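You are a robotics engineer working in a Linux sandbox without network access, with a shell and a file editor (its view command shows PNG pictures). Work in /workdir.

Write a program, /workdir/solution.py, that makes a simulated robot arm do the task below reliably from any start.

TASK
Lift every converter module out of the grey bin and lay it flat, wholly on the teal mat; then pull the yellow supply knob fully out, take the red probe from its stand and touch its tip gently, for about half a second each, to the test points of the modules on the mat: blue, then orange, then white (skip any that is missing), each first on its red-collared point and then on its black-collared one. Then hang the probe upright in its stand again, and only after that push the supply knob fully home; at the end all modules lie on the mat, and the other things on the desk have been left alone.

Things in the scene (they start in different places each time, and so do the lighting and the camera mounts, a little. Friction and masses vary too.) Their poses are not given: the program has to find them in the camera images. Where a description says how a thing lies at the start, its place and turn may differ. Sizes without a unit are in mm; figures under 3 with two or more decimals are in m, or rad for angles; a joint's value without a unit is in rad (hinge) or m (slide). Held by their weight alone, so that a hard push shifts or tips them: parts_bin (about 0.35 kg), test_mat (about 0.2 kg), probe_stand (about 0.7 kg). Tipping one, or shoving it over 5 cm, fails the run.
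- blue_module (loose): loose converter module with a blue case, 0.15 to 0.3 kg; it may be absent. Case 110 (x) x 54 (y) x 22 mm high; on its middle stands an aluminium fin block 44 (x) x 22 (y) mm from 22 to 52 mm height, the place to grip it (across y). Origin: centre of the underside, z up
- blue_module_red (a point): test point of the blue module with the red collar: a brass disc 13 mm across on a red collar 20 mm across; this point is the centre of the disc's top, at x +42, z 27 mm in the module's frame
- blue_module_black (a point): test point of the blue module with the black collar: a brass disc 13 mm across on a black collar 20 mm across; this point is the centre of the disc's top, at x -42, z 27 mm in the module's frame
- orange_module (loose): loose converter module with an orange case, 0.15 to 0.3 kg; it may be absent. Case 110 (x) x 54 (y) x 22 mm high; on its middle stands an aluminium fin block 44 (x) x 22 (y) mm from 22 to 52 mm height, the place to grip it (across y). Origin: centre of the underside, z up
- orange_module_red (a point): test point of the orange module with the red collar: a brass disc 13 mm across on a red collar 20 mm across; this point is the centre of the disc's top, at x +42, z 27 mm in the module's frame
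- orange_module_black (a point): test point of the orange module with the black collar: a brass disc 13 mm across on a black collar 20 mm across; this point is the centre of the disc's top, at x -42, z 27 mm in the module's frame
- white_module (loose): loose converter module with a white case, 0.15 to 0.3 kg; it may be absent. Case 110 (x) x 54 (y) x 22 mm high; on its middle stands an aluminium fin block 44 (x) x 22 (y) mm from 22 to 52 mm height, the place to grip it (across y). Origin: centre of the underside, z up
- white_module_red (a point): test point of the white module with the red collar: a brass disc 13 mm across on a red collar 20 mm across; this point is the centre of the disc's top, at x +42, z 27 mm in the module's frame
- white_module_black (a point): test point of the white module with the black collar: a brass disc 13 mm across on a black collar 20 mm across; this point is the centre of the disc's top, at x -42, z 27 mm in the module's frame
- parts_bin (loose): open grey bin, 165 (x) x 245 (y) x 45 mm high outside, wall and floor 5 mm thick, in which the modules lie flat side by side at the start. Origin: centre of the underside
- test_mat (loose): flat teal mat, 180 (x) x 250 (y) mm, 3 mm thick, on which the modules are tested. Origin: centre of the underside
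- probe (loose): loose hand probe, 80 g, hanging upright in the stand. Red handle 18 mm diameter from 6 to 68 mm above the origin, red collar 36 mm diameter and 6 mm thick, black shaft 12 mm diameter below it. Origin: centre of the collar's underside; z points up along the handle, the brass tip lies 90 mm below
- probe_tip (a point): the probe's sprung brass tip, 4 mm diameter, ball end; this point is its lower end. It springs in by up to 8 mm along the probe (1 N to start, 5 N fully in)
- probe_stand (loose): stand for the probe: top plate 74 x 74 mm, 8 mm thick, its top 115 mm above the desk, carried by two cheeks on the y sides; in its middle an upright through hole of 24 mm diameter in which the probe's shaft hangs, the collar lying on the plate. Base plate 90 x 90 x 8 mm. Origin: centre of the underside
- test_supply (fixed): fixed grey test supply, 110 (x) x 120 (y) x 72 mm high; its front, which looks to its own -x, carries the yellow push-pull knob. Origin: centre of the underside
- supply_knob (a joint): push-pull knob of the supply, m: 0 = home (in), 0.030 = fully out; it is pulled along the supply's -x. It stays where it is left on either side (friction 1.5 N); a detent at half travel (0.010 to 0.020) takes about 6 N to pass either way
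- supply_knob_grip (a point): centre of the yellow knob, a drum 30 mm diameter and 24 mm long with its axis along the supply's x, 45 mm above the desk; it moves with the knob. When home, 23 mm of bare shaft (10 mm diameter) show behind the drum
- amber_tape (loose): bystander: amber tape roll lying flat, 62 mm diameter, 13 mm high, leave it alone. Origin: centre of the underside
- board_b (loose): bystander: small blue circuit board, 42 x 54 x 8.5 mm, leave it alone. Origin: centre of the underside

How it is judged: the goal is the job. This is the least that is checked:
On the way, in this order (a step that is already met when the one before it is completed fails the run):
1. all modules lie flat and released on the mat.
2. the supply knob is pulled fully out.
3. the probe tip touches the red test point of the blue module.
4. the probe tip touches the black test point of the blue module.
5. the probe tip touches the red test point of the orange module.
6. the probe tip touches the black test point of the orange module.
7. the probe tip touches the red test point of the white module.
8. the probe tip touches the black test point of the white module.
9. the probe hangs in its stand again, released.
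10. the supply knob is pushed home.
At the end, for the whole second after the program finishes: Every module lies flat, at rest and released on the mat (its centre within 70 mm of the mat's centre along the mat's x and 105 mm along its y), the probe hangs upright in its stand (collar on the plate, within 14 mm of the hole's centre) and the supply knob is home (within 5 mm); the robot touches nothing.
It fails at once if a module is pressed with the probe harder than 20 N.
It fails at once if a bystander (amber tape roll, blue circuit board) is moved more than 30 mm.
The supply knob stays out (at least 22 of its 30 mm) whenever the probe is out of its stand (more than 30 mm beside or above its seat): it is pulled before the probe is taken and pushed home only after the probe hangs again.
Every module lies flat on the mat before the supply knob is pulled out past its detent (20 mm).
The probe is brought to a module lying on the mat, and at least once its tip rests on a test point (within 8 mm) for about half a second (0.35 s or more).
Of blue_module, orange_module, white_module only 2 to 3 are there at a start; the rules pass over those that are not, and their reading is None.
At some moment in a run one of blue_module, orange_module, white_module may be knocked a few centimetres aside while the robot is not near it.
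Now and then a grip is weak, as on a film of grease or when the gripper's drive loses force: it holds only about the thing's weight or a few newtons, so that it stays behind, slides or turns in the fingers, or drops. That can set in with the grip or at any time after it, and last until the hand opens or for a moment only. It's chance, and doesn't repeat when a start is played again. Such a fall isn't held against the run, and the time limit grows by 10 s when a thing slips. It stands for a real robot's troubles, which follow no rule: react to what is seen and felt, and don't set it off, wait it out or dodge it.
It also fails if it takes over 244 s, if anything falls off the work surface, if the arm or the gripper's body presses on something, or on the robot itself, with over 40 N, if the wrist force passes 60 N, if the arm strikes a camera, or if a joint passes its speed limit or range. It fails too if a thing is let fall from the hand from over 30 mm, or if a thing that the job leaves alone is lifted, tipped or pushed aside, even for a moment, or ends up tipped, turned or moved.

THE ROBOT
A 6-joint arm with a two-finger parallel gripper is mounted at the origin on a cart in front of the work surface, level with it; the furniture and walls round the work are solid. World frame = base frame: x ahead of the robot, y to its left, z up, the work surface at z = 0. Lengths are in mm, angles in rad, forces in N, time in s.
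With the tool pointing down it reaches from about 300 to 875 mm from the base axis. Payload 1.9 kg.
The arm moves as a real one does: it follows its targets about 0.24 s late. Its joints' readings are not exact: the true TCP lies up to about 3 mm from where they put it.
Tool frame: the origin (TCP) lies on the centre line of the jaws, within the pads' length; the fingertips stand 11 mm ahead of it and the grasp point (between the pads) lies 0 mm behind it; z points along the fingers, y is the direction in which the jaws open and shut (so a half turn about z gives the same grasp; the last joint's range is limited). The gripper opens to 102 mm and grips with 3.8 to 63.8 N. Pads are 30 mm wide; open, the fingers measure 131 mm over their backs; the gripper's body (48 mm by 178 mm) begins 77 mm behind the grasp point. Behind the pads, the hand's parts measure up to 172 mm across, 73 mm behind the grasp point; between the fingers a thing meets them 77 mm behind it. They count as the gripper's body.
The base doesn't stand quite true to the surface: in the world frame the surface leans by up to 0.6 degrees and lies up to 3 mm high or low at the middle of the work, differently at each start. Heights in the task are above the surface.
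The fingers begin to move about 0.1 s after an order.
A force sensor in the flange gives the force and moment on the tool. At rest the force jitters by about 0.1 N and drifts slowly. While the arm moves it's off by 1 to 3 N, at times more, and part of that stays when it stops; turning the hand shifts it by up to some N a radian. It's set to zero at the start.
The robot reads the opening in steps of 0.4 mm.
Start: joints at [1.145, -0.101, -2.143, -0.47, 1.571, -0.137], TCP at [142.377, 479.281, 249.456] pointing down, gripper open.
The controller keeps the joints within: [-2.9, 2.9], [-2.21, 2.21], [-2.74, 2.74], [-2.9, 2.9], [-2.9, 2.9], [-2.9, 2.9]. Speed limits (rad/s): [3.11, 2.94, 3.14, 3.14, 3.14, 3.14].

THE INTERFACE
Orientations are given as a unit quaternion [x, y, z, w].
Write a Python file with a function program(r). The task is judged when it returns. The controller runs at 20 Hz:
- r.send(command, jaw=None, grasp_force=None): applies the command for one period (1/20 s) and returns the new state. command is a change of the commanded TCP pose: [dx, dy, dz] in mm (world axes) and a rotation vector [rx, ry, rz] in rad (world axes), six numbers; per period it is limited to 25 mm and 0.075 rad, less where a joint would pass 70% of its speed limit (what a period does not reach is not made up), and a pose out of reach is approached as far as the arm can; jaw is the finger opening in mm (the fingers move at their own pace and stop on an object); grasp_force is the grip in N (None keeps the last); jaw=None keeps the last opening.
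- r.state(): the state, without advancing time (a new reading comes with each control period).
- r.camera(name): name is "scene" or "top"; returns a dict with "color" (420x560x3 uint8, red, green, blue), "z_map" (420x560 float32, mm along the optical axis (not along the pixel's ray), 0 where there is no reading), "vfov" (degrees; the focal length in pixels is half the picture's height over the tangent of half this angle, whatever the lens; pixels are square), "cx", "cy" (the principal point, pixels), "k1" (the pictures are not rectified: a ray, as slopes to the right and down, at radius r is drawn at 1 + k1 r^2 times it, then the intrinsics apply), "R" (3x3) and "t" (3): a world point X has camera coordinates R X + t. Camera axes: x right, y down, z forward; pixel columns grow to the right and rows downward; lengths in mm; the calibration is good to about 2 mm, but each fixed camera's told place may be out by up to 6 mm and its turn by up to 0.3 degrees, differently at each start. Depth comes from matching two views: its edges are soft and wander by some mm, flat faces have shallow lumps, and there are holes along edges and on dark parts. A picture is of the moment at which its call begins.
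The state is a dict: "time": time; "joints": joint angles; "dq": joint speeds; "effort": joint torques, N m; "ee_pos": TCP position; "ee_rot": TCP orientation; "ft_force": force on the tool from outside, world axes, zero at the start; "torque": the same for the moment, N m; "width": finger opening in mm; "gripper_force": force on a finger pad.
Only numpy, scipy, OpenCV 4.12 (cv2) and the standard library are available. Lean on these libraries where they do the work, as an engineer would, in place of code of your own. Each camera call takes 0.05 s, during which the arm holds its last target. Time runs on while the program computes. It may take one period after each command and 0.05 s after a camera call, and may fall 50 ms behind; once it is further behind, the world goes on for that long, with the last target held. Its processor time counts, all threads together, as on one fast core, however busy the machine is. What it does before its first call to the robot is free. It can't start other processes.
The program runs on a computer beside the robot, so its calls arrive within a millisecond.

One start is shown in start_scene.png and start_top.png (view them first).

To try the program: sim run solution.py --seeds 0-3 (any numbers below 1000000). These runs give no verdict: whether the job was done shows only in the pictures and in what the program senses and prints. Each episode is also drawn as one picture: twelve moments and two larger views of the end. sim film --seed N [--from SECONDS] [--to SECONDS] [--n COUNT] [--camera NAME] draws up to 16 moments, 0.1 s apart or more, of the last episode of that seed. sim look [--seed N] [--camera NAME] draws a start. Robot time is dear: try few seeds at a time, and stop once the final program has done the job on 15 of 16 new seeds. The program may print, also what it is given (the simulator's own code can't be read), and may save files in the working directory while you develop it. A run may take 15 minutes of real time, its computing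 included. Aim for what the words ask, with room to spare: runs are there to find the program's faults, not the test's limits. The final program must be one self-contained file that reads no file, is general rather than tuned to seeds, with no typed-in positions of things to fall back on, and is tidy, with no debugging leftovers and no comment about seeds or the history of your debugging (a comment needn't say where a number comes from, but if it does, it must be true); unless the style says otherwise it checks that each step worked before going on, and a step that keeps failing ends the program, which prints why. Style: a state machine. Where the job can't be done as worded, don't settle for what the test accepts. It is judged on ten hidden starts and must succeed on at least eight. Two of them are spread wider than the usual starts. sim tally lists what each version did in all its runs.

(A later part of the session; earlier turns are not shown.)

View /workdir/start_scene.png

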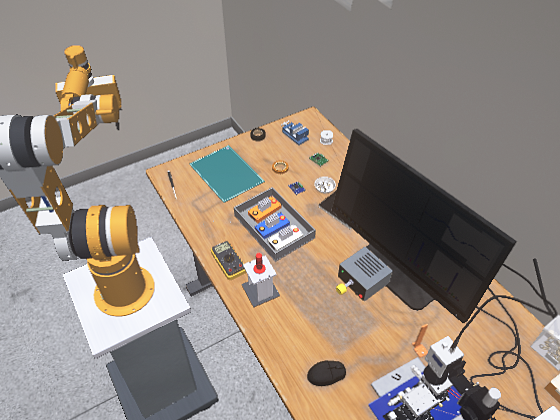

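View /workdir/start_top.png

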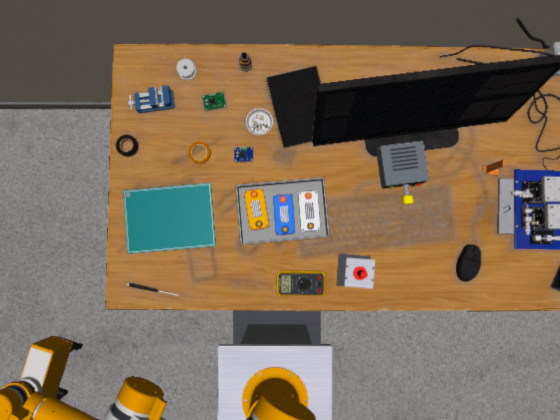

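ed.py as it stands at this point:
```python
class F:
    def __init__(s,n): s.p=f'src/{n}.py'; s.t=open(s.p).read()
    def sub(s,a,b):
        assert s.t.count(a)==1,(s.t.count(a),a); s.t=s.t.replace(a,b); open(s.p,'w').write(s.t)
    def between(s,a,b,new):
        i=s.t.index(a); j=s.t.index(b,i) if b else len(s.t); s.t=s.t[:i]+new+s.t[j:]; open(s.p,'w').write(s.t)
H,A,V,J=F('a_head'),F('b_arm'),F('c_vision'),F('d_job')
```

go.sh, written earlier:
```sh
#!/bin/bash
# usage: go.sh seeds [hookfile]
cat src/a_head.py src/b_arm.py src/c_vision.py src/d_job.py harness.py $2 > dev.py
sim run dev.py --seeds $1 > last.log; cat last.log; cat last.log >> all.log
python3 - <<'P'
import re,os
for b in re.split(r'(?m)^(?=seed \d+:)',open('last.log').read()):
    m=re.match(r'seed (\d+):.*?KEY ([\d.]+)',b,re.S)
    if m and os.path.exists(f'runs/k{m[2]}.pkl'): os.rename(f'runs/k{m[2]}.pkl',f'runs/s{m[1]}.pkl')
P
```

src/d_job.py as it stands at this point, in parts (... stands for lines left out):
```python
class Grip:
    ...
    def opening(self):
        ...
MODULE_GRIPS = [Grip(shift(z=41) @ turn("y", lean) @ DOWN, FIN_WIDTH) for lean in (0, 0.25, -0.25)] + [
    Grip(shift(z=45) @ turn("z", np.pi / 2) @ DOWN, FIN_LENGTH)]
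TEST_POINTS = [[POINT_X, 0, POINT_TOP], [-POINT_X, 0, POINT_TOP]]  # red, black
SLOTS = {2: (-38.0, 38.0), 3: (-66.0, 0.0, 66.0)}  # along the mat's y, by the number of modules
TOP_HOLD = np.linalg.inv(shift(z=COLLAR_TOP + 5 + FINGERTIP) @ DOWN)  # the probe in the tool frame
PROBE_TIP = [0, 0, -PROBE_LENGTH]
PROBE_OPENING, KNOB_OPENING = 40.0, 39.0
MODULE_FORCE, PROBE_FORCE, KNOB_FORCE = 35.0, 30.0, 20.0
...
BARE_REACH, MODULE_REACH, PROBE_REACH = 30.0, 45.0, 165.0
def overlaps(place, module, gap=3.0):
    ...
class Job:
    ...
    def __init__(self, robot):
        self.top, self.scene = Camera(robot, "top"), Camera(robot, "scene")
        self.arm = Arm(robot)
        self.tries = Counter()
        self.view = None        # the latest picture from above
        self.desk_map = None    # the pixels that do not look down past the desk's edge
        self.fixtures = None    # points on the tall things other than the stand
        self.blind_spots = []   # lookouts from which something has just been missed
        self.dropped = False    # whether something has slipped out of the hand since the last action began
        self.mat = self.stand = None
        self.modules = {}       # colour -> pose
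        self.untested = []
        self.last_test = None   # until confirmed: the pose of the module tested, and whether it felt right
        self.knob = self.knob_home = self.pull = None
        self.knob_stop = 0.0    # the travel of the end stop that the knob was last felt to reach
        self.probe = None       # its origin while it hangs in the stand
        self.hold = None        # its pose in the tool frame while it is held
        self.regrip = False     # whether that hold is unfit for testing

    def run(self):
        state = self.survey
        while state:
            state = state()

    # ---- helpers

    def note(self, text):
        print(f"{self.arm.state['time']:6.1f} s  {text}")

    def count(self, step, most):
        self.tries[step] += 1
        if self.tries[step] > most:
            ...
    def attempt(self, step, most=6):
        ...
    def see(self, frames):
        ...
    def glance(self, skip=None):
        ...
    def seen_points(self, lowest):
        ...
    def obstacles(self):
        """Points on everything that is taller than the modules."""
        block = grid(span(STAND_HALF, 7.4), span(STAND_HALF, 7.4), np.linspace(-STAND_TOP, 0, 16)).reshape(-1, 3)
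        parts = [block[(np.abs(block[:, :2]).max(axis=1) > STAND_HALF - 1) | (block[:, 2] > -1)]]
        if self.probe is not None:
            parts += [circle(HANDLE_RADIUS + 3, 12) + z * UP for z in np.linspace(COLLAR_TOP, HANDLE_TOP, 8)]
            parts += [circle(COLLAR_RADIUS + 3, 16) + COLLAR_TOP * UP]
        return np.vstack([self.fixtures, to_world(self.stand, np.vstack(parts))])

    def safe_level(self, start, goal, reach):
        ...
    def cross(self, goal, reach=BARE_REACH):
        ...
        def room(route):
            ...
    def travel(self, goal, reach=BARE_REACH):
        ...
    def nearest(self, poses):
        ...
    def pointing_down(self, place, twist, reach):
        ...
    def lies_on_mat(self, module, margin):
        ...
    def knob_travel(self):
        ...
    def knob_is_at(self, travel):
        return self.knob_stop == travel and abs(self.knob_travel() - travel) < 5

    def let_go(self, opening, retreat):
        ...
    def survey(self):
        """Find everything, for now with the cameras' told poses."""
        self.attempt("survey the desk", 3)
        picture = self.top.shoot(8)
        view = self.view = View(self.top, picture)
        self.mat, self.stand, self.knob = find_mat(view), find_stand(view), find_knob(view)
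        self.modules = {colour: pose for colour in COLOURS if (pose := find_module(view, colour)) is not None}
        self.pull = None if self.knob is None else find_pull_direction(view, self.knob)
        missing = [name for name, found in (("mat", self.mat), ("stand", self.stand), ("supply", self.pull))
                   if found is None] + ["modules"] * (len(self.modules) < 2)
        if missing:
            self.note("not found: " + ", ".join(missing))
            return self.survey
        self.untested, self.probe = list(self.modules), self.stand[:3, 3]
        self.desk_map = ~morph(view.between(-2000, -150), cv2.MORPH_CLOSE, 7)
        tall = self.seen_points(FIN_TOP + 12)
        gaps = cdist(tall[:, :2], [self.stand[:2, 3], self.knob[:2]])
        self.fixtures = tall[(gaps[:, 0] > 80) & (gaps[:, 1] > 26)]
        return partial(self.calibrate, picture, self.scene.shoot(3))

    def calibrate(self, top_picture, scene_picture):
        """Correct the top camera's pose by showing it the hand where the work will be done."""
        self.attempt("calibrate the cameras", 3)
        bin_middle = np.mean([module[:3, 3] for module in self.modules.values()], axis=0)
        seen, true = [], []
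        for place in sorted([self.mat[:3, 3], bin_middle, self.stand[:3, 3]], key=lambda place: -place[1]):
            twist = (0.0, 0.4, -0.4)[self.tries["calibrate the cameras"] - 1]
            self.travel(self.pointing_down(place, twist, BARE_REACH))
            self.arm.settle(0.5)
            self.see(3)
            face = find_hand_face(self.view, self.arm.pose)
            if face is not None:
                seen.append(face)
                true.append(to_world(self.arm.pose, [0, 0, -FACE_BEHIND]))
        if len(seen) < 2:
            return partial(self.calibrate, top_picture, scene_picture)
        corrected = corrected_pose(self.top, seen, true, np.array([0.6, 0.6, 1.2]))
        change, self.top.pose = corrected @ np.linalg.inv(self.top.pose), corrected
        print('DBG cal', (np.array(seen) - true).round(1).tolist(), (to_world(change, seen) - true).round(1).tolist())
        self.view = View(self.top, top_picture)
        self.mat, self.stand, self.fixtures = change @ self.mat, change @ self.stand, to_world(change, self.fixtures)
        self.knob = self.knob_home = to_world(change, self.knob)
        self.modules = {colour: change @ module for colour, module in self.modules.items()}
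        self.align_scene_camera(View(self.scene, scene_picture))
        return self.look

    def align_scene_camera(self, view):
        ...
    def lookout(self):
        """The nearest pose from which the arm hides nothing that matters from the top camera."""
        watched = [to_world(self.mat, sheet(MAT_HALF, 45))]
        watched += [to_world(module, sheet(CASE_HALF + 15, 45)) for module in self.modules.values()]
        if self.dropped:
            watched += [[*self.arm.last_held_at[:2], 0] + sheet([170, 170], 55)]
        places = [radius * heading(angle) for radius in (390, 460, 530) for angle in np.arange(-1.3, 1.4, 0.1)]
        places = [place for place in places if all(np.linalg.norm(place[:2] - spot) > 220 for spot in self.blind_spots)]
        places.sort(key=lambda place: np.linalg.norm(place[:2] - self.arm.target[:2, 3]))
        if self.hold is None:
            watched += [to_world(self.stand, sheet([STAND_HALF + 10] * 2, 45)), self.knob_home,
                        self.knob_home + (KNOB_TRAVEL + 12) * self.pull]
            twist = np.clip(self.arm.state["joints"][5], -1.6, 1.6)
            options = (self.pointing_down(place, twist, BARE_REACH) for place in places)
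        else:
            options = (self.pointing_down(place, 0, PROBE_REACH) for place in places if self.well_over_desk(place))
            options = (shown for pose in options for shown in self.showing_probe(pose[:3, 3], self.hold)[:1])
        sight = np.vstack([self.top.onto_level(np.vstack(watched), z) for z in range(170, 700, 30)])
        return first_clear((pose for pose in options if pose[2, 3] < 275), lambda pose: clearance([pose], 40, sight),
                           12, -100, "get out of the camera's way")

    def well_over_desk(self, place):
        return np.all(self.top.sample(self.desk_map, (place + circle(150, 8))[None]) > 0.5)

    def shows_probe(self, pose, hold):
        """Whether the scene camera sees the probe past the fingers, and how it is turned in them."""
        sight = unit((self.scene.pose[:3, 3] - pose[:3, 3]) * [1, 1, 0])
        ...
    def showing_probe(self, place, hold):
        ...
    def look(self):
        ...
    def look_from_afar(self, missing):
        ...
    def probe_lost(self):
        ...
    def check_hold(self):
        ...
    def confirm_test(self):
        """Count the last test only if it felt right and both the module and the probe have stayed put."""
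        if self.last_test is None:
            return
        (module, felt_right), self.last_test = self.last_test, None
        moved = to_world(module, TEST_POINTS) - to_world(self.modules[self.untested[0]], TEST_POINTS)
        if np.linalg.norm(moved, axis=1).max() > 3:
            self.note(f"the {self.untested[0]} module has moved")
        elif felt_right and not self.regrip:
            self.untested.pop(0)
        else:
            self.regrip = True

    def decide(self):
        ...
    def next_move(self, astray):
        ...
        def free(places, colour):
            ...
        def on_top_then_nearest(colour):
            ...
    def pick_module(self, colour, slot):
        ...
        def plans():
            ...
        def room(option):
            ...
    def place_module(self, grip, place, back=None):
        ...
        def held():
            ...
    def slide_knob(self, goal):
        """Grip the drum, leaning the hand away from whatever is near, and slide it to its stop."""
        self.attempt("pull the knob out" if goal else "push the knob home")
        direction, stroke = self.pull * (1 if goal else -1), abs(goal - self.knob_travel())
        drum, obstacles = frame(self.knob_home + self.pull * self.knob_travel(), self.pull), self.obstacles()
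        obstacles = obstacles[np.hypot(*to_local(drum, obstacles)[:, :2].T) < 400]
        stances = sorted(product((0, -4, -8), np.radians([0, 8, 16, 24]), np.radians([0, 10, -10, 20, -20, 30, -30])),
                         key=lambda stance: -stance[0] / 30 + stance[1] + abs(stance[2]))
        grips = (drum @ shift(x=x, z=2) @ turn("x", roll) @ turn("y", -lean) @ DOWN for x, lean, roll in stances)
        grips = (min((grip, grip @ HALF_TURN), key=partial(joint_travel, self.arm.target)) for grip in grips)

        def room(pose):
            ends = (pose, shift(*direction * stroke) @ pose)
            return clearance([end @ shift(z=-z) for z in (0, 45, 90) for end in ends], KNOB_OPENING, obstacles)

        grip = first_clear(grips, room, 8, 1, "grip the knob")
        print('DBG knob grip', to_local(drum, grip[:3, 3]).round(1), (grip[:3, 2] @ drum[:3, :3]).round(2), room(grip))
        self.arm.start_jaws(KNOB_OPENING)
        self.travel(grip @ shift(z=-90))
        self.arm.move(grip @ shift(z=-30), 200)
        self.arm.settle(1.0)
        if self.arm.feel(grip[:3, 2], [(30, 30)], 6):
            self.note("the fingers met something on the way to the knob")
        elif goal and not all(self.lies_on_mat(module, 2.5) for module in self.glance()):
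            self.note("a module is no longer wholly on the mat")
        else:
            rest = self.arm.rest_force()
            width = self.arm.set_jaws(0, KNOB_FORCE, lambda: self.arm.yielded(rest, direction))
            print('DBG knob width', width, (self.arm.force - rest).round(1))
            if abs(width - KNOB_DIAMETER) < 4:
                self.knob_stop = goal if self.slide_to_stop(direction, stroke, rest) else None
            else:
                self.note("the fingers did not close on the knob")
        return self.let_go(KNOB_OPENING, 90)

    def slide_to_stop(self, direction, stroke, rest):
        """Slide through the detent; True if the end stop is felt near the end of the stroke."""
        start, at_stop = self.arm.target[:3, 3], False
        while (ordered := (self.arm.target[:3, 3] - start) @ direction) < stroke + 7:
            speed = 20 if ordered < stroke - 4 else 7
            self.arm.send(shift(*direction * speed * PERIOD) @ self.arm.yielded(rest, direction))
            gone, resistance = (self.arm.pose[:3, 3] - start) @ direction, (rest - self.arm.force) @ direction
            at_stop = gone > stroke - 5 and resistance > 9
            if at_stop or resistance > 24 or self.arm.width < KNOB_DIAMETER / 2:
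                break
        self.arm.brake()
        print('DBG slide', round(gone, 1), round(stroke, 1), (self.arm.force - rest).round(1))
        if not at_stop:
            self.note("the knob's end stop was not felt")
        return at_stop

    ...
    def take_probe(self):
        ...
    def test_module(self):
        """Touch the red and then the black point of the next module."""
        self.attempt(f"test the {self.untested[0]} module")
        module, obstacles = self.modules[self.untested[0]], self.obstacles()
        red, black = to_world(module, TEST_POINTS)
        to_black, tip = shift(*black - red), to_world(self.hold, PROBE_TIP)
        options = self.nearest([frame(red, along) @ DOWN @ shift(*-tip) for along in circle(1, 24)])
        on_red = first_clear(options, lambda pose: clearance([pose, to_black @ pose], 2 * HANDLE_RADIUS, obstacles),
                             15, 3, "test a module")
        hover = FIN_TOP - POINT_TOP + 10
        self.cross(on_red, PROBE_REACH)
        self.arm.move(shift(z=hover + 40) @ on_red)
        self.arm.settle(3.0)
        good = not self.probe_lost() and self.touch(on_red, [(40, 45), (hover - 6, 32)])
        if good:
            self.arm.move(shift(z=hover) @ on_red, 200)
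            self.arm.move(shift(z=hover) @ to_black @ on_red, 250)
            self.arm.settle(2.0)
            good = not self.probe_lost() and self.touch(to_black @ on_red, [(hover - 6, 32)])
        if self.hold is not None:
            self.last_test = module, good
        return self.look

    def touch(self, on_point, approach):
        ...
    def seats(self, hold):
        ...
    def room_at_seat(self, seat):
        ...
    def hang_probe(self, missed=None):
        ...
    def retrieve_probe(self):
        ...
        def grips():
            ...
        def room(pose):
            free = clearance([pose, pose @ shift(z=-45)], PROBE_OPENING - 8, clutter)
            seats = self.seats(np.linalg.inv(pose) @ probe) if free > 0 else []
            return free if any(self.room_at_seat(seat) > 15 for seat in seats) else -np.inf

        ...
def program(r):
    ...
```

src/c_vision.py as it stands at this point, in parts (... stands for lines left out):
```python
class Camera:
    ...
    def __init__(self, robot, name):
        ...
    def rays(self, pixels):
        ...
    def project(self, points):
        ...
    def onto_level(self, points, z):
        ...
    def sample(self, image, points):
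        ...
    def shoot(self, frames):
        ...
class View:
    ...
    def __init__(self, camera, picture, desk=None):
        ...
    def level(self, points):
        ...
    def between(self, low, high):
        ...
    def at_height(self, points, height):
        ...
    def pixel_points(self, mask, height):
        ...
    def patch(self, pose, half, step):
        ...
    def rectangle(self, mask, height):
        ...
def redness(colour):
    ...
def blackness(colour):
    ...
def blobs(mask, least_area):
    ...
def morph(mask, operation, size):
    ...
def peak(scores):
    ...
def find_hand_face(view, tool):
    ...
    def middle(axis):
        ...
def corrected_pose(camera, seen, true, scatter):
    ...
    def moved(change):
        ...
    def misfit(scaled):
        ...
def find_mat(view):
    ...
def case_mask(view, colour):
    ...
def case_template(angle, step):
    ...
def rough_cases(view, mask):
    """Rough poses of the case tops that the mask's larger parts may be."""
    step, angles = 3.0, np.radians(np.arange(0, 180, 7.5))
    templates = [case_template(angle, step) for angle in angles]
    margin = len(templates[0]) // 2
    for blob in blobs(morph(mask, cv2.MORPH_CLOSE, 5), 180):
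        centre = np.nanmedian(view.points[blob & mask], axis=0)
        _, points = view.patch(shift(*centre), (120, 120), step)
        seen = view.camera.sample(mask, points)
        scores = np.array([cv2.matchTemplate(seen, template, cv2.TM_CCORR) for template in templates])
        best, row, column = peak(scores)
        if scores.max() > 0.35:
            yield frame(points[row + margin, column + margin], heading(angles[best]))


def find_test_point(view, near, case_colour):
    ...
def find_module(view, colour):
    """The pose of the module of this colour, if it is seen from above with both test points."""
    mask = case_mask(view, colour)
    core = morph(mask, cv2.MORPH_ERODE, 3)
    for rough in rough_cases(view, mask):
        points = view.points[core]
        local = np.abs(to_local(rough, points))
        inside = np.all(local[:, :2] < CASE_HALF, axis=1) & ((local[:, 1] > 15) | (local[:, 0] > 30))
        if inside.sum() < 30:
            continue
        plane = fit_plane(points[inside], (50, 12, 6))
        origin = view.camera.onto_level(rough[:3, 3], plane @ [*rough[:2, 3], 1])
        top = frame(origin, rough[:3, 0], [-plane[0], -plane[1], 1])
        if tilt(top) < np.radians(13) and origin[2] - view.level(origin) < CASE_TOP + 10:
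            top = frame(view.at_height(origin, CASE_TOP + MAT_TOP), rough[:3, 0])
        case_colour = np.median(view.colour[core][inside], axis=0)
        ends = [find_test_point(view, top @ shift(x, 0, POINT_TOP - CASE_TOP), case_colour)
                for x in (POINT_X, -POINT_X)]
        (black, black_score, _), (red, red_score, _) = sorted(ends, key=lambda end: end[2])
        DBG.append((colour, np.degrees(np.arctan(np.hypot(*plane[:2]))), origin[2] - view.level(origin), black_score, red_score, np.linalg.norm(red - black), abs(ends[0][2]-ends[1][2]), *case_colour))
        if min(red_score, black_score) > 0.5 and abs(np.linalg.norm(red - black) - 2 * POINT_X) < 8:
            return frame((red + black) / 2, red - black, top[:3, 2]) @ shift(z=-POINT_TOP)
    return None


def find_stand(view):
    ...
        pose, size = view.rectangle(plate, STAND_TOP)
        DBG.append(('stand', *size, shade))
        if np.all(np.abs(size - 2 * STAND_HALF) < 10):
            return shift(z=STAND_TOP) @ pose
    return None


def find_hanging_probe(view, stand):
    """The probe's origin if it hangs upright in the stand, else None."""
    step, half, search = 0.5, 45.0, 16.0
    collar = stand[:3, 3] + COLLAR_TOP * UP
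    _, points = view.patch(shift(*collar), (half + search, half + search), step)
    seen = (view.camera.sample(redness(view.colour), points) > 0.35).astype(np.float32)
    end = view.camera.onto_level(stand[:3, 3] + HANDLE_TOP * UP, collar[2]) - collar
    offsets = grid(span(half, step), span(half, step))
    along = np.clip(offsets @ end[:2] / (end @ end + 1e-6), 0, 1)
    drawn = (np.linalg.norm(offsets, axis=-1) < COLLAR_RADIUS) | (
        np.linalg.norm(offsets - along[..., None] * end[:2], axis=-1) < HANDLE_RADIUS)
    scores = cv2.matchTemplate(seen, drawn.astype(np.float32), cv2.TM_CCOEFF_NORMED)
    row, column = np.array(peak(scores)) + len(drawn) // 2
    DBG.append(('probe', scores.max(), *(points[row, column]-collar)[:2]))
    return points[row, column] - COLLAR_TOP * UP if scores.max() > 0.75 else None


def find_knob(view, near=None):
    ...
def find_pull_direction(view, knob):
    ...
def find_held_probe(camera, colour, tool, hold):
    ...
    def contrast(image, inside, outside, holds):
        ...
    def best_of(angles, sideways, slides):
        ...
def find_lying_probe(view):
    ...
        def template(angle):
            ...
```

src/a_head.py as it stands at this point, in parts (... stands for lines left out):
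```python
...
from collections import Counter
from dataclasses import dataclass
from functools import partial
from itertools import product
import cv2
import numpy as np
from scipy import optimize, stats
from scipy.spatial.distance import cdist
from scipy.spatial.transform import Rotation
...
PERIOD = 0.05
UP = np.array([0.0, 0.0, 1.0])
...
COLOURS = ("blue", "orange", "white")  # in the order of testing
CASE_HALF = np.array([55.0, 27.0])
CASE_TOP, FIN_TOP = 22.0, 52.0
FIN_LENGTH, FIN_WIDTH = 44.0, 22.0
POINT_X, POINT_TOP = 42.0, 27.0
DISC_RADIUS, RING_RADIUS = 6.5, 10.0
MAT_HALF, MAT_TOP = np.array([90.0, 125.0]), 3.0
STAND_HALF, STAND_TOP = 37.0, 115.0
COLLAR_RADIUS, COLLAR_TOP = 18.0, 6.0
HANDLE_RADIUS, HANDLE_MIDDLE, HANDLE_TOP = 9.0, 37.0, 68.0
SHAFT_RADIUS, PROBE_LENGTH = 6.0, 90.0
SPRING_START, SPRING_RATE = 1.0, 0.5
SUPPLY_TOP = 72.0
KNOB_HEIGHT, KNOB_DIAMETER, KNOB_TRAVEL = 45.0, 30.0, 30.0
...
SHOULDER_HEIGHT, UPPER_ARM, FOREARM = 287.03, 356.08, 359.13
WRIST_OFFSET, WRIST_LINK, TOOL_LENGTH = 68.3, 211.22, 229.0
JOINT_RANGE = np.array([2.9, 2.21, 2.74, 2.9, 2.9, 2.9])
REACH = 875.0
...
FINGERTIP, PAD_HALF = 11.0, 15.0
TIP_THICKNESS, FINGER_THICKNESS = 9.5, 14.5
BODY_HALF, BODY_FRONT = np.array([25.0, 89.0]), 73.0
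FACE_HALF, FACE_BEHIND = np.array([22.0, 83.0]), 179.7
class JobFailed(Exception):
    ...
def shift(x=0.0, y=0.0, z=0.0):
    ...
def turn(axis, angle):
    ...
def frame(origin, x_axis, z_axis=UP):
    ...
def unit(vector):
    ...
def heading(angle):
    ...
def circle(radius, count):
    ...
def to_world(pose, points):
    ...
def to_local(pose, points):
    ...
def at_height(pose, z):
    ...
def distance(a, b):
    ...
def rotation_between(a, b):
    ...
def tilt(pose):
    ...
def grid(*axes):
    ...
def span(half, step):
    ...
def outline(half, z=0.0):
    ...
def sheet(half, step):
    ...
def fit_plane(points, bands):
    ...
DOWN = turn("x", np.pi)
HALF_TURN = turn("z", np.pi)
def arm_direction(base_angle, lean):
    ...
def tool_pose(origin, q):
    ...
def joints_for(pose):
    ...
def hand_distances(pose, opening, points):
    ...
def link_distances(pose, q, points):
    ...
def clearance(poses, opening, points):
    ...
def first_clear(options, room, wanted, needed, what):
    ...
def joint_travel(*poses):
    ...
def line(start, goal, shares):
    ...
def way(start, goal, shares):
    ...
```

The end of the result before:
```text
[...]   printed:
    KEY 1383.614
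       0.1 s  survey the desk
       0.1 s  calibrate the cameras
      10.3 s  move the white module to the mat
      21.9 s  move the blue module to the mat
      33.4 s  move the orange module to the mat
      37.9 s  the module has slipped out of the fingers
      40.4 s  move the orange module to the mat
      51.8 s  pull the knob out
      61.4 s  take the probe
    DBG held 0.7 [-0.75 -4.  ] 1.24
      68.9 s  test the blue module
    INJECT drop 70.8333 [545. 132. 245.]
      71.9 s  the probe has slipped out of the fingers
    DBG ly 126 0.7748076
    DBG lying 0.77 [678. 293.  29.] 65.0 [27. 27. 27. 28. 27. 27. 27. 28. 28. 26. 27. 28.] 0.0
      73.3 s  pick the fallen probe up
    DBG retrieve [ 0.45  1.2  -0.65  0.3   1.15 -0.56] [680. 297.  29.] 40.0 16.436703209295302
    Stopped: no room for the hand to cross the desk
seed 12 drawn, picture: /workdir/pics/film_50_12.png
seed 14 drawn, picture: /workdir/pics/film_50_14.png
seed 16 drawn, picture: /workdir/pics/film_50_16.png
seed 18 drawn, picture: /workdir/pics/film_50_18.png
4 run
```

```bash
cd /workdir; python3 - <<'E'
from ed import *
J.sub("free = clearance([pose, pose @ shift(z=-45)], PROBE_OPENING - 8, clutter)","lifted = at_height(pose, self.safe_level(pose, pose, PROBE_REACH) + 10)\n            free = clearance([pose, pose @ shift(z=-45), lifted], PROBE_OPENING - 8, clutter)")
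J.sub("""        return self.knob_stop == travel and abs(self.knob_travel() - travel) < 5
""","""        \"\"\"Whether the knob was felt to reach this end stop and is seen there.\"\"\"
        seen = self.knob_travel() > KNOB_TRAVEL - 7 if travel else self.knob_travel() < 2.5
        return seen and self.knob_stop == travel
""")
J.sub("< stroke + 7:","< stroke + 8:")
J.sub("at_stop = gone > stroke - 5 and","at_stop = gone > stroke - 7 and")
J.sub("speed = 20 if ordered < stroke - 4 else 7","speed = 20 if ordered < stroke - 5 else 7")
J.sub("        self.untested = []\n","        self.tested = set()\n")
J.sub("until confirmed: the pose of the module tested, and whether it felt right","until confirmed: the module's colour and pose, and whether it felt right")
J.sub("        self.untested, self.probe = list(self.modules), self.stand[:3, 3]\n","        self.probe = self.stand[:3, 3]\n")
J.sub("    def note(self","""    @property
    def untested(self):
        return [colour for colour in COLOURS if colour in self.modules and colour not in self.tested]

    def note(self""")
J.sub("(module, felt_right), self.last_test","(colour, module, felt_right), self.last_test")
J.sub("to_world(self.modules[self.untested[0]], TEST_POINTS)","to_world(self.modules[colour], TEST_POINTS)")
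J.sub('f"the {self.untested[0]} module has moved"','f"the {colour} module has moved"')
J.sub("self.untested.pop(0)","self.tested.add(colour)")
J.sub("""        self.attempt(f"test the {self.untested[0]} module")
        module, obstacles = self.modules[self.untested[0]], self.obstacles()""","""        colour = self.untested[0]
        self.attempt(f"test the {colour} module")
        module, obstacles = self.modules[colour], self.obstacles()""")
J.sub("self.last_test = module, good","self.last_test = colour, module, good")
E
cat > hook_dry.py <<'E'
class _X(Exception): pass
_fc=first_clear; OUT=[]
def first_clear(options,room,w,n,what):
    o=_fc(options,room,w,n,what); OUT.append('%s:%.0f'%(what.split()[-2 if 'module' in what else -1][:3],room(o))+('*' if isinstance(o,tuple) and o[0] is not MODULE_GRIPS[0] else '')); return o
def HOOK(job):
    def stop(*a): raise _X
    def cal(*a):
        job.knob_home=job.knob; job.note=lambda t:0; job.arm.start_jaws=stop; job.cross=stop; job.probe=find_hanging_probe(job.view,job.stand)
        def t(f,*a):
            try: f(*a)
            except _X: pass
            except JobFailed as e: OUT.append('FAIL '+str(e))
        for c,y in zip(job.modules,SLOTS[len(job.modules)]): t(job.pick_module,c,job.mat@shift(0,y,3))
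        t(job.slide_knob,30.); t(job.take_probe); t(job.lookout); job.hold=TOP_HOLD; t(job.lookout); t(job.hang_probe)
        rel=to_local(frame(job.knob,job.pull),job.stand[:3,3])[:2]
        print('DRY',' '.join(OUT),'| stand',rel.round(),'r',np.hypot(*job.stand[:2,3]).round(),'mods r',[int(np.hypot(*m[:2,3])) for m in job.modules.values()],'mat',job.mat[:2,3].round(),'mindisc',min(min(d[3:5]) for d in DBG if d[0] in job.modules and min(d[3:5])>.3).round(2), 'rej',[(d[0],round(float(min(d[3:5])),2)) for d in DBG if d[0] in COLOURS and min(d[3:5])<.5])
    job.calibrate=cal
E
./go.sh 20-59 hook_dry.py | grep -E 'DRY|Error|Stopped|not found|Trace' | cut -c5-
```

```text
DRY blu:60 ora:91 whi:133 kno:29 pro:229 way:200 way:0 pro:227 | stand [ 217. -104.] r 439.0 mods r [575, 532, 499] mat [516. 239.] mindisc 0.71 rej []
DRY blu:159 ora:159 whi:128 kno:28 pro:174 way:238 way:15 pro:174 | stand [150.  63.] r 585.0 mods r [634, 605, 594] mat [536. -58.] mindisc 0.75 rej [('blue', 0.15)]
DRY blu:186 ora:164 whi:133 kno:27 pro:245 way:212 way:17 pro:245 | stand [251.  28.] r 479.0 mods r [515, 519, 533] mat [517. 322.] mindisc 0.82 rej []
DRY blu:158 ora:92 whi:26 kno:26 pro:165 way:176 way:-6 pro:164 | stand [146. -44.] r 532.0 mods r [551, 581, 537] mat [506. -90.] mindisc 0.73 rej [('white', 0.18)]
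DRY blu:139 ora:101 whi:116 kno:11 pro:134 way:156 way:34 pro:134 | stand [96. 29.] r 600.0 mods r [596, 584, 573] mat [441. 330.] mindisc 0.76 rej []
DRY blu:100 ora:133 whi:182 kno:24 pro:244 way:169 way:19 pro:243 | stand [248.  72.] r 468.0 mods r [520, 495, 543] mat [ 497. -116.] mindisc 0.8 rej []
DRY blu:160 ora:110 whi:53 kno:29 pro:198 way:242 way:0 pro:195 | stand [ 158. -142.] r 444.0 mods r [593, 558, 635] mat [490. -32.] mindisc 0.75 rej [('blue', 0.12)]
DRY blu:123 ora:92 kno:28 pro:228 way:149 way:14 pro:226 | stand [ 192. -122.] r 470.0 mods r [603, 588] mat [431. 259.] mindisc 0.73 rej [('white', 0.21), ('white', 0.21)]
DRY blu:75 ora:141 kno:9 pro:143 way:221 way:167 pro:144 | stand [ 101. -119.] r 551.0 mods r [644, 628] mat [553.  19.] mindisc 0.59 rej [('blue', 0.18)]
DRY blu:129 ora:104 kno:28 pro:199 way:159 way:13 pro:197 | stand [181. -45.] r 488.0 mods r [514, 457] mat [555. -74.] mindisc 0.85 rej []
DRY blu:130 whi:122 kno:25 pro:250 way:179 way:17 pro:248 | stand [256.   2.] r 454.0 mods r [528, 580] mat [550. -81.] mindisc 0.89 rej []
DRY blu:161 ora:108 whi:69 kno:27 pro:218 way:186 way:-12 pro:214 | stand [ 195. -121.] r 450.0 mods r [507, 502, 511] mat [490. 313.] mindisc 0.69 rej []
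DRY ora:183 whi:127 kno:15 pro:153 way:211 way:19 pro:154 | stand [114. -43.] r 571.0 mods r [498, 495] mat [520. 278.] mindisc 0.7 rej [('blue', 0.2)]
DRY blu:122 ora:134 whi:132 kno:28 pro:217 way:198 way:24 pro:216 | stand [213. -27.] r 499.0 mods r [554, 582, 563] mat [492. 318.] mindisc 0.35 rej [('white', 0.35)]
DRY blu:98 ora:118 whi:160 kno:29 pro:222 way:213 way:0 pro:220 | stand [218.  -7.] r 488.0 mods r [538, 583, 509] mat [ 491. -137.] mindisc 0.81 rej []
DRY blu:85 ora:69 kno:28 pro:189 way:225 way:17 pro:189 | stand [174. -37.] r 529.0 mods r [571, 621] mat [540. 333.] mindisc 0.79 rej [('white', 0.02)]
DRY blu:98 ora:160 kno:29 pro:158 way:199 way:16 pro:158 | stand [131. -37.] r 558.0 mods r [571, 545] mat [ 519. -110.] mindisc 0.75 rej [('white', 0.27)]
DRY blu:92 ora:106 kno:29 pro:264 way:203 way:16 pro:262 | stand [267.  -2.] r 450.0 mods r [573, 587] mat [487. 237.] mindisc 0.75 rej [('white', 0.19), ('white', 0.16)]
DRY blu:153 ora:195 whi:199 kno:25 pro:187 way:217 way:18 pro:187 | stand [173.  80.] r 552.0 mods r [563, 602, 583] mat [489. -56.] mindisc 0.73 rej []
DRY blu:105 whi:77 kno:26 pro:194 way:238 way:23 pro:192 | stand [181.  19.] r 507.0 mods r [559, 593] mat [551. 314.] mindisc 0.93 rej []
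DRY ora:127 whi:108 kno:26 pro:185 way:168 way:-3 pro:184 | stand [163. -61.] r 489.0 mods r [519, 568] mat [456. 282.] mindisc 0.73 rej [('blue', 0.17)]
DRY blu:66 ora:91 whi:140 kno:26 pro:149 way:269 way:28 pro:147 | stand [123.  57.] r 594.0 mods r [606, 635, 671] mat [ 533. -131.] mindisc 0.75 rej [('white', 0.19)]
DRY blu:81 ora:122 whi:124 kno:26 pro:191 way:191 way:0 pro:190 | stand [173. -53.] r 518.0 mods r [558, 582, 592] mat [ 563. -109.] mindisc 0.69 rej []
DRY blu:179 ora:134 whi:69 kno:27 pro:170 way:210 way:163 pro:168 | stand [139. -88.] r 490.0 mods r [646, 580, 542] mat [527.  35.] mindisc 0.82 rej []
DRY blu:115 ora:98 kno:12 pro:147 way:257 way:13 pro:148 | stand [113.  21.] r 561.0 mods r [657, 597] mat [573. -69.] mindisc 0.76 rej [('white', 0.2)]
DRY blu:84 ora:123 whi:126 kno:18 pro:154 way:185 way:18 pro:137 | stand [111.  29.] r 589.0 mods r [509, 589, 543] mat [568. -72.] mindisc 0.77 rej []
DRY ora:95 whi:151 kno:28 pro:228 way:187 way:3 pro:225 | stand [229. -30.] r 474.0 mods r [464, 512] mat [ 524. -120.] mindisc 0.79 rej [('blue', 0.1)]
DRY blu:49 ora:111 whi:167 FAIL no room for the hand to grip the knob pro:112 way:242 way:10 pro:112 | stand [ 74. -12.] r 626.0 mods r [685, 585, 639] mat [ 522. -135.] mindisc 0.78 rej []
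DRY blu:91 ora:117 whi:120 kno:28 pro:188 way:282 way:5 pro:185 | stand [ 149. -132.] r 475.0 mods r [664, 578, 614] mat [566. -62.] mindisc 0.82 rej []
DRY ora:81 whi:101 kno:30 pro:224 way:227 way:18 pro:225 | stand [218. -34.] r 499.0 mods r [630, 576] mat [587. -11.] mindisc 0.81 rej [('blue', 0.14)]
DRY blu:94 ora:155 whi:198 kno:27 pro:194 way:203 way:0 pro:194 | stand [181.  62.] r 527.0 mods r [551, 605, 562] mat [480. -87.] mindisc 0.76 rej [('white', 0.18)]
DRY blu:86 ora:94 kno:26 pro:209 way:215 way:0 pro:208 | stand [ 192. -119.] r 453.0 mods r [538, 530] mat [530. 276.] mindisc 0.8 rej [('white', 0.13)]
DRY ora:104 whi:80 kno:10 pro:150 way:223 way:20 pro:151 | stand [106. -66.] r 553.0 mods r [584, 598] mat [517. 246.] mindisc 0.77 rej [('blue', 0.13), ('white', 0.29)]
DRY blu:111 ora:131 whi:77 kno:27 pro:192 way:241 way:8 pro:190 | stand [165. -48.] r 476.0 mods r [537, 502, 584] mat [563. 283.] mindisc 0.82 rej [('white', 0.19)]
DRY blu:116 whi:73 kno:26 pro:202 way:203 way:-4 pro:199 | stand [170. -60.] r 479.0 mods r [497, 527] mat [503. 320.] mindisc 0.9 rej []
DRY blu:128 whi:153 kno:18 pro:156 way:221 way:0 pro:144 | stand [116. -50.] r 526.0 mods r [532, 547] mat [543. 331.] mindisc 0.93 rej []
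DRY ora:214 whi:204 kno:30 pro:184 way:245 way:46 pro:183 | stand [160.  63.] r 579.0 mods r [677, 657] mat [489.  18.] mindisc 0.69 rej [('blue', 0.1)]
DRY blu:59 ora:94 whi:129 kno:28 pro:209 way:173 way:18 pro:209 | stand [204. -14.] r 525.0 mods r [483, 525, 546] mat [ 556. -146.] mindisc 0.68 rej []
DRY blu:100 ora:46 whi:96 kno:29 pro:232 way:211 way:33 pro:232 | stand [226. -87.] r 482.0 mods r [586, 622, 589] mat [500. 261.] mindisc 0.78 rej []
DRY blu:54 ora:126 whi:135 kno:11 pro:153 way:218 way:22 pro:153 | stand [106. -91.] r 577.0 mods r [546, 554, 570] mat [539. 283.] mindisc 0.78 rej []
```

```bash
cd /workdir; python3 - <<'E'
from ed import *
V.sub("        if scores.max() > 0.35:\n","        DBG.append(('tmpl', scores.max()))\n        if scores.max() > 0.35:\n")
E
cat > lib2.py <<'E'
exec(open('lib1.py').read())
def job0(s):
    d=run(s); sh=d['shots']; top=[x for x in sh if x[0]=='top']; sc=[x for x in sh if x[0]=='scene']
    F=Fake({'top':[top[0][2]],'scene':[sc[0][2]],'state':top[0][1]}); j=Job(F); j.note=lambda t:0; DBG.clear(); j.survey(); j.knob_home=j.knob
    return j
E
python3 - <<'E' | grep -v 'DBG scene'
exec(open('lib2.py').read())
T=[];G=[];pts=[]
for s in range(20,60):
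    j=job0(s)
    for a,b in zip(DBG,DBG[1:]):
        if a[0]=='tmpl' and b[0] in COLOURS: (T if min(b[3:5])>.5 else G).append((round(float(a[1]),2),round(float(b[3]),2),round(float(b[4]),2),b[0],s))
    pic=j.scene.shoot(1); j.align_scene_camera(View(j.scene,pic)); v=View(j.scene,pic)
    st=j.stand if abs(j.stand[0,0])>.7 else j.stand@turn('z',np.pi/2)
    if st[0,0]<0: st=st@HALF_TURN
    L=to_local(st,v.points.reshape(-1,3)); L=L[(np.abs(L[:,:2]).max(1)<50)&(L[:,2]>-90)&(L[:,2]<-25)]; pts.append(L); A=np.abs(L)
    print((s,int(((A[:,1]>24)&(A[:,0]<20)).sum()),int(((A[:,0]>24)&(A[:,1]<20)).sum()),int(np.degrees(np.arctan2(st[1,0],st[0,0])))),end=' ')
    if s in(47,28):
        u,w=j.top.project(j.knob if s==47 else j.modules['orange'][:3,3]).astype(int); a=cv2.resize(j.view.colour[w-45:w+55,u-50:u+50,::-1],None,fx=5,fy=5,interpolation=cv2.INTER_CUBIC)
        if s==28: a28=a
        else: u,w=j.scene.project(j.knob).astype(int); a47=np.hstack([a,cv2.resize(pic[0][w-45:w+55,u-50:u+50,::-1],None,fx=5,fy=5,interpolation=cv2.INTER_CUBIC)])
print(); print(sorted(T)[:6]); print(sorted(T,key=lambda t:min(t[1:3]))[:6]); print(sorted(G)[::-1][:12])
P=np.vstack(pts); h=np.histogram2d(-P[:,0],-P[:,1],100,[[-50,50]]*2)[0]
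im=cv2.resize(cv2.applyColorMap(np.clip(h*8,0,255).astype('u1'),cv2.COLORMAP_TURBO),None,fx=5,fy=5,interpolation=0); cv2.rectangle(im,(65,65),(435,435),(255,255,255))
cv2.imwrite('a.png',np.hstack([a28,a47,im]))
E
```

View /workdir/a.png

```text
(59, 154, 21, -12) 
[(0.66, 0.83, 0.69, 'orange', 42), (0.68, 0.85, 0.73, 'orange', 40), (0.69, 0.85, 0.78, 'orange', 35), (0.7, 0.83, 0.75, 'orange', 21), (0.72, 0.83, 0.76, 'orange', 24), (0.72, 0.84, 0.81, 'orange', 34)]
[(0.74, 0.82, 0.59, 'orange', 28), (0.76, 0.82, 0.68, 'orange', 57), (0.66, 0.83, 0.69, 'orange', 42), (0.73, 0.75, 0.7, 'orange', 31), (0.76, 0.83, 0.7, 'orange', 32), (0.76, 0.88, 0.7, 'orange', 56)]
[(0.63, 0.3, 0.17, 'white', 53), (0.63, 0.18, 0.42, 'white', 50), (0.61, 0.23, 0.21, 'white', 27), (0.6, 0.24, 0.35, 'white', 52), (0.59, 0.52, 0.27, 'white', 37), (0.59, 0.13, 0.21, 'blue', 21), (0.59, 0.1, 0.21, 'blue', 24), (0.58, 0.15, 0.25, 'blue', 26), (0.57, 0.22, 0.21, 'white', 23), (0.56, 0.34, 0.12, 'white', 41), (0.56, 0.1, 0.22, 'blue', 55), (0.55, 0.18, 0.26, 'blue', 40)]
[ WARN:0@8.704] global loadsave.cpp:1063 imwrite_ Unsupported depth image for selected encoder is fallbacked to CV_8U.
```

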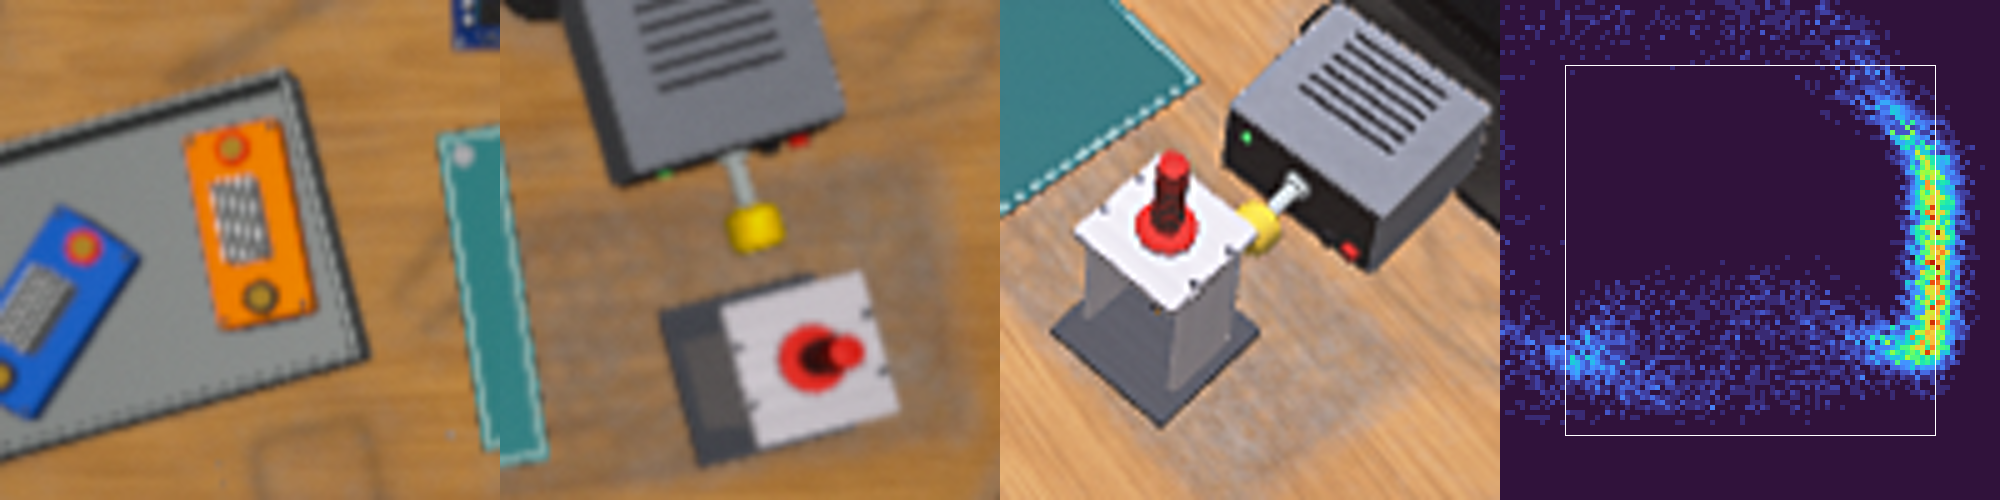

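```bash
cd /workdir; python3 - <<'E'
from ed import *
H.sub("STAND_HALF, STAND_TOP = 37.0, 115.0","STAND_HALF, STAND_TOP, PLATE_THICKNESS = 37.0, 115.0, 8.0\nCHEEK_HALF = 27.0  # along the stand's x, as measured in the pictures, plus a little")
V.sub("if min(red_score, black_score) > 0.5 and abs(np.linalg.norm(red - black) - 2 * POINT_X) < 8:","matched = min(red_score, black_score) > 0.35 and red_score + black_score > 1.05\n        if matched and abs(np.linalg.norm(red - black) - 2 * POINT_X) < 8:")
V.sub("def find_hanging_probe(",'''def find_cheek_axis(view, stand):
    """The direction from one of the stand's cheeks to the other, or None if a side view leaves it open."""
    x, y, z = np.abs(to_local(stand, view.points.reshape(-1, 3))).T
    beneath = (z > 25) & (z < 90) & (np.maximum(x, y) < STAND_HALF + 10)
    on_x, on_y = np.sum(beneath & (x > 24) & (y < 20)), np.sum(beneath & (y > 24) & (x < 20))
    if max(on_x, on_y) < 2 * min(on_x, on_y) + 20:
        return None
    return stand[:3, int(on_y > on_x)]


def find_hanging_probe(''')
J.sub("        self.align_scene_camera(View(self.scene, scene_picture))\n","        self.align_scene_camera(View(self.scene, scene_picture))\n        self.cheek_axis = find_cheek_axis(View(self.scene, scene_picture), self.stand)\n")
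J.sub("        self.mat = self.stand = None\n","        self.mat = self.stand = self.cheek_axis = None\n")
J.between("        block = grid(span(STAND_HALF, 7.4)","        if self.probe is not None:",'''        half = np.array([STAND_HALF, STAND_HALF])
        parts = [sheet(half, 7) + z * UP for z in (0, -PLATE_THICKNESS)]
        if self.cheek_axis is not None:
            half[np.argmin(np.abs(self.cheek_axis @ self.stand[:3, :2]))] = CHEEK_HALF
        walls = sheet(half, 7)
        walls = walls[np.any(np.abs(walls[:, :2]) > half - 1, axis=1)]
        parts += [walls + z * UP for z in np.arange(-STAND_TOP, -PLATE_THICKNESS, 8)]
''')
J.sub("product((0, -4, -8), np.radians([0, 8, 16, 24]), np.radians([0, 10, -10, 20, -20, 30, -30])),","product((0, -4, -8, -12), np.radians([0, 8, 16, 24]), np.radians([0, 15, -15, 30, -30])),")
J.sub("        obstacles = obstacles[np.hypot(*to_local(drum, obstacles)[:, :2].T) < 400]","        obstacles = obstacles[np.hypot(*to_local(drum, obstacles)[:, :2].T) < 330]")
J.between("        watched = [to_world(self.mat, sheet","    def well_over_desk",'''        watched = [to_world(module, sheet(CASE_HALF + 15, 45)) for module in self.modules.values()]
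        if self.dropped:
            watched += [[*self.arm.last_held_at[:2], 0] + sheet([170, 170], 55)]
        places = [radius * heading(angle) for radius in (390, 460, 530) for angle in np.arange(-1.3, 1.4, 0.1)]
        places = [place for place in places if all(np.hypot(*(place[:2] - spot)) > 220 for spot in self.blind_spots)]
        places.sort(key=lambda place: np.hypot(*(place[:2] - self.arm.target[:2, 3])))
        if self.hold is None:
            watched += [to_world(self.mat, sheet(MAT_HALF, 45)), to_world(self.stand, sheet([STAND_HALF + 10] * 2, 45)),
                        self.knob_home, self.knob_home + (KNOB_TRAVEL + 12) * self.pull]
            twist = np.clip(self.arm.state["joints"][5], -1.6, 1.6)
            options = (self.pointing_down(place, twist, BARE_REACH) for place in places)
        else:
            poses = [self.pointing_down(place, 0, PROBE_REACH) for place in places if self.well_over_desk(place)]
            poses.sort(key=lambda pose: pose[2, 3] > 275)
            options = (shown for pose in poses for shown in self.showing_probe(pose[:3, 3], self.hold)[:1])
        sight = np.vstack([self.top.onto_level(np.vstack(watched), z) for z in range(170, 700, 30)])
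        return first_clear((pose for pose in options if pose[2, 3] < 350), lambda pose: clearance([pose], 40, sight),
                           12, -100, "get out of the camera's way")

''')
E
cat > sweep.py <<'E'
exec(open('lib2.py').read())
import builtins; P=builtins.print
def print(*a,**k):
    if not str(a[0]).startswith('DBG'): P(*a,**k)
class X(Exception): pass
def stop(*a): raise X
_fc=first_clear; R=[]
def first_clear(options,room,w,n,what):
    o=_fc(options,room,w,-1e9,what); R.append(room(o)); return o
def t(f,*a):
    try: f(*a)
    except X: pass
    return round(R[-1])
out=[]
for s in range(20,60):
    j=job0(s); pic=j.scene.shoot(1); j.align_scene_camera(View(j.scene,pic)); j.cheek_axis=find_cheek_axis(View(j.scene,pic),j.stand); j.arm.start_jaws=stop
    j.modules={c:j.mat@shift(0,y,3) for c,y in zip(j.modules,SLOTS[len(j.modules)])}
    t0=time.time(); k=t(j.slide_knob,30.); t0=time.time()-t0; j.hold=TOP_HOLD; j.arm.target=j.pointing_down(j.mat[:3,3],0,165); t1=time.time(); l=t(j.lookout); t1=time.time()-t1
    out.append(f'{s}: ax {None if j.cheek_axis is None else abs(j.cheek_axis[1]).round(1)} knob {k} ({t0:.1f}s) look {l} ({t1:.2f})')
    if s==47: j47=j
for i in range(0,40,3): print(' | '.join(out[i:i+3]))
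j=j47; j.hold=None; K=frame(j.knob,j.pull); z=j.stand[2,3]
for x in (30,50,65,75,85):
    row=[]
    for y in (-100,-80,-60,-40,-20,0,20,40,60,80,100):
        r=[]
        for a in(-.25,.25):
            j.tries.clear(); j.stand=at_height(K@shift(x,y)@turn('z',a),z); j.cheek_axis=j.stand[:3,1]
            r.append(t(j.slide_knob,30.) if np.hypot(x,y)>=70 else '.')
        row.append('%2s/%-2s'%tuple(r))
    print(x,' '.join(row))
E
python3 sweep.py
```

```text
20: ax 1.0 knob 29 (0.0s) look 40 (0.05) | 21: ax 1.0 knob 28 (0.0s) look 68 (0.05) | 22: ax 1.0 knob 27 (0.0s) look 55 (0.05)
23: ax 1.0 knob 26 (0.0s) look 28 (0.05) | 24: ax 1.0 knob 12 (0.0s) look 50 (0.05) | 25: ax 1.0 knob 23 (0.0s) look 27 (0.06)
26: ax 1.0 knob 28 (0.0s) look 19 (0.06) | 27: ax 1.0 knob 29 (0.0s) look 24 (0.05) | 28: ax 1.0 knob 9 (0.0s) look 48 (0.05)
29: ax 1.0 knob 28 (0.0s) look 14 (0.05) | 30: ax 1.0 knob 28 (0.0s) look 18 (0.05) | 31: ax 1.0 knob 26 (0.0s) look 47 (0.05)
32: ax 1.0 knob 14 (0.0s) look 45 (0.05) | 33: ax 1.0 knob 24 (0.0s) look 47 (0.05) | 34: ax 1.0 knob 26 (0.0s) look 33 (0.05)
35: ax 1.0 knob 28 (0.0s) look 17 (0.04) | 36: ax 1.0 knob 26 (0.0s) look 33 (0.05) | 37: ax 1.0 knob 28 (0.0s) look 21 (0.05)
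38: ax 1.0 knob 25 (0.0s) look 35 (0.05) | 39: ax 1.0 knob 27 (0.0s) look 16 (0.05) | 40: ax 1.0 knob 24 (0.0s) look 14 (0.05)
41: ax 1.0 knob 26 (0.0s) look 20 (0.05) | 42: ax 1.0 knob 25 (0.0s) look 27 (0.05) | 43: ax 1.0 knob 25 (0.0s) look 31 (0.05)
44: ax 1.0 knob 13 (0.0s) look 14 (0.05) | 45: ax 1.0 knob 18 (0.0s) look 60 (0.05) | 46: ax 1.0 knob 28 (0.0s) look 44 (0.05)
47: ax 1.0 knob 8 (0.2s) look 15 (0.04) | 48: ax 1.0 knob 30 (0.0s) look 30 (0.05) | 49: ax 1.0 knob 30 (0.0s) look 24 (0.05)
50: ax 1.0 knob 28 (0.0s) look 32 (0.06) | 51: ax 1.0 knob 27 (0.0s) look 47 (0.05) | 52: ax 1.0 knob 10 (0.0s) look 13 (0.05)
53: ax 1.0 knob 27 (0.0s) look 22 (0.04) | 54: ax 1.0 knob 28 (0.0s) look 13 (0.05) | 55: ax 1.0 knob 18 (0.0s) look 32 (0.05)
56: ax 1.0 knob 28 (0.0s) look 15 (0.05) | 57: ax 1.0 knob 27 (0.0s) look 49 (0.05) | 58: ax 1.0 knob 29 (0.0s) look 56 (0.05)
59: ax 1.0 knob 11 (0.0s) look 34 (0.05)
30 21/21  8/8   ./.   ./.   ./.   ./.   ./.   ./.   ./.   8/8  21/21
50 21/21  8/13  0/0   ./.   ./.   ./.   ./.   ./.   0/0  13/8  21/21
65 22/23  9/14  8/2   6/0   ./.   ./.   ./.   0/6   2/8  14/9  23/22
75 22/25 12/13  8/7  10/8   9/11  6/7  11/9   8/10  7/8  13/12 25/22
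85 10/26 17/20 12/9  11/9   8/9   9/9   9/8   9/11  9/12 20/17 26/10
```

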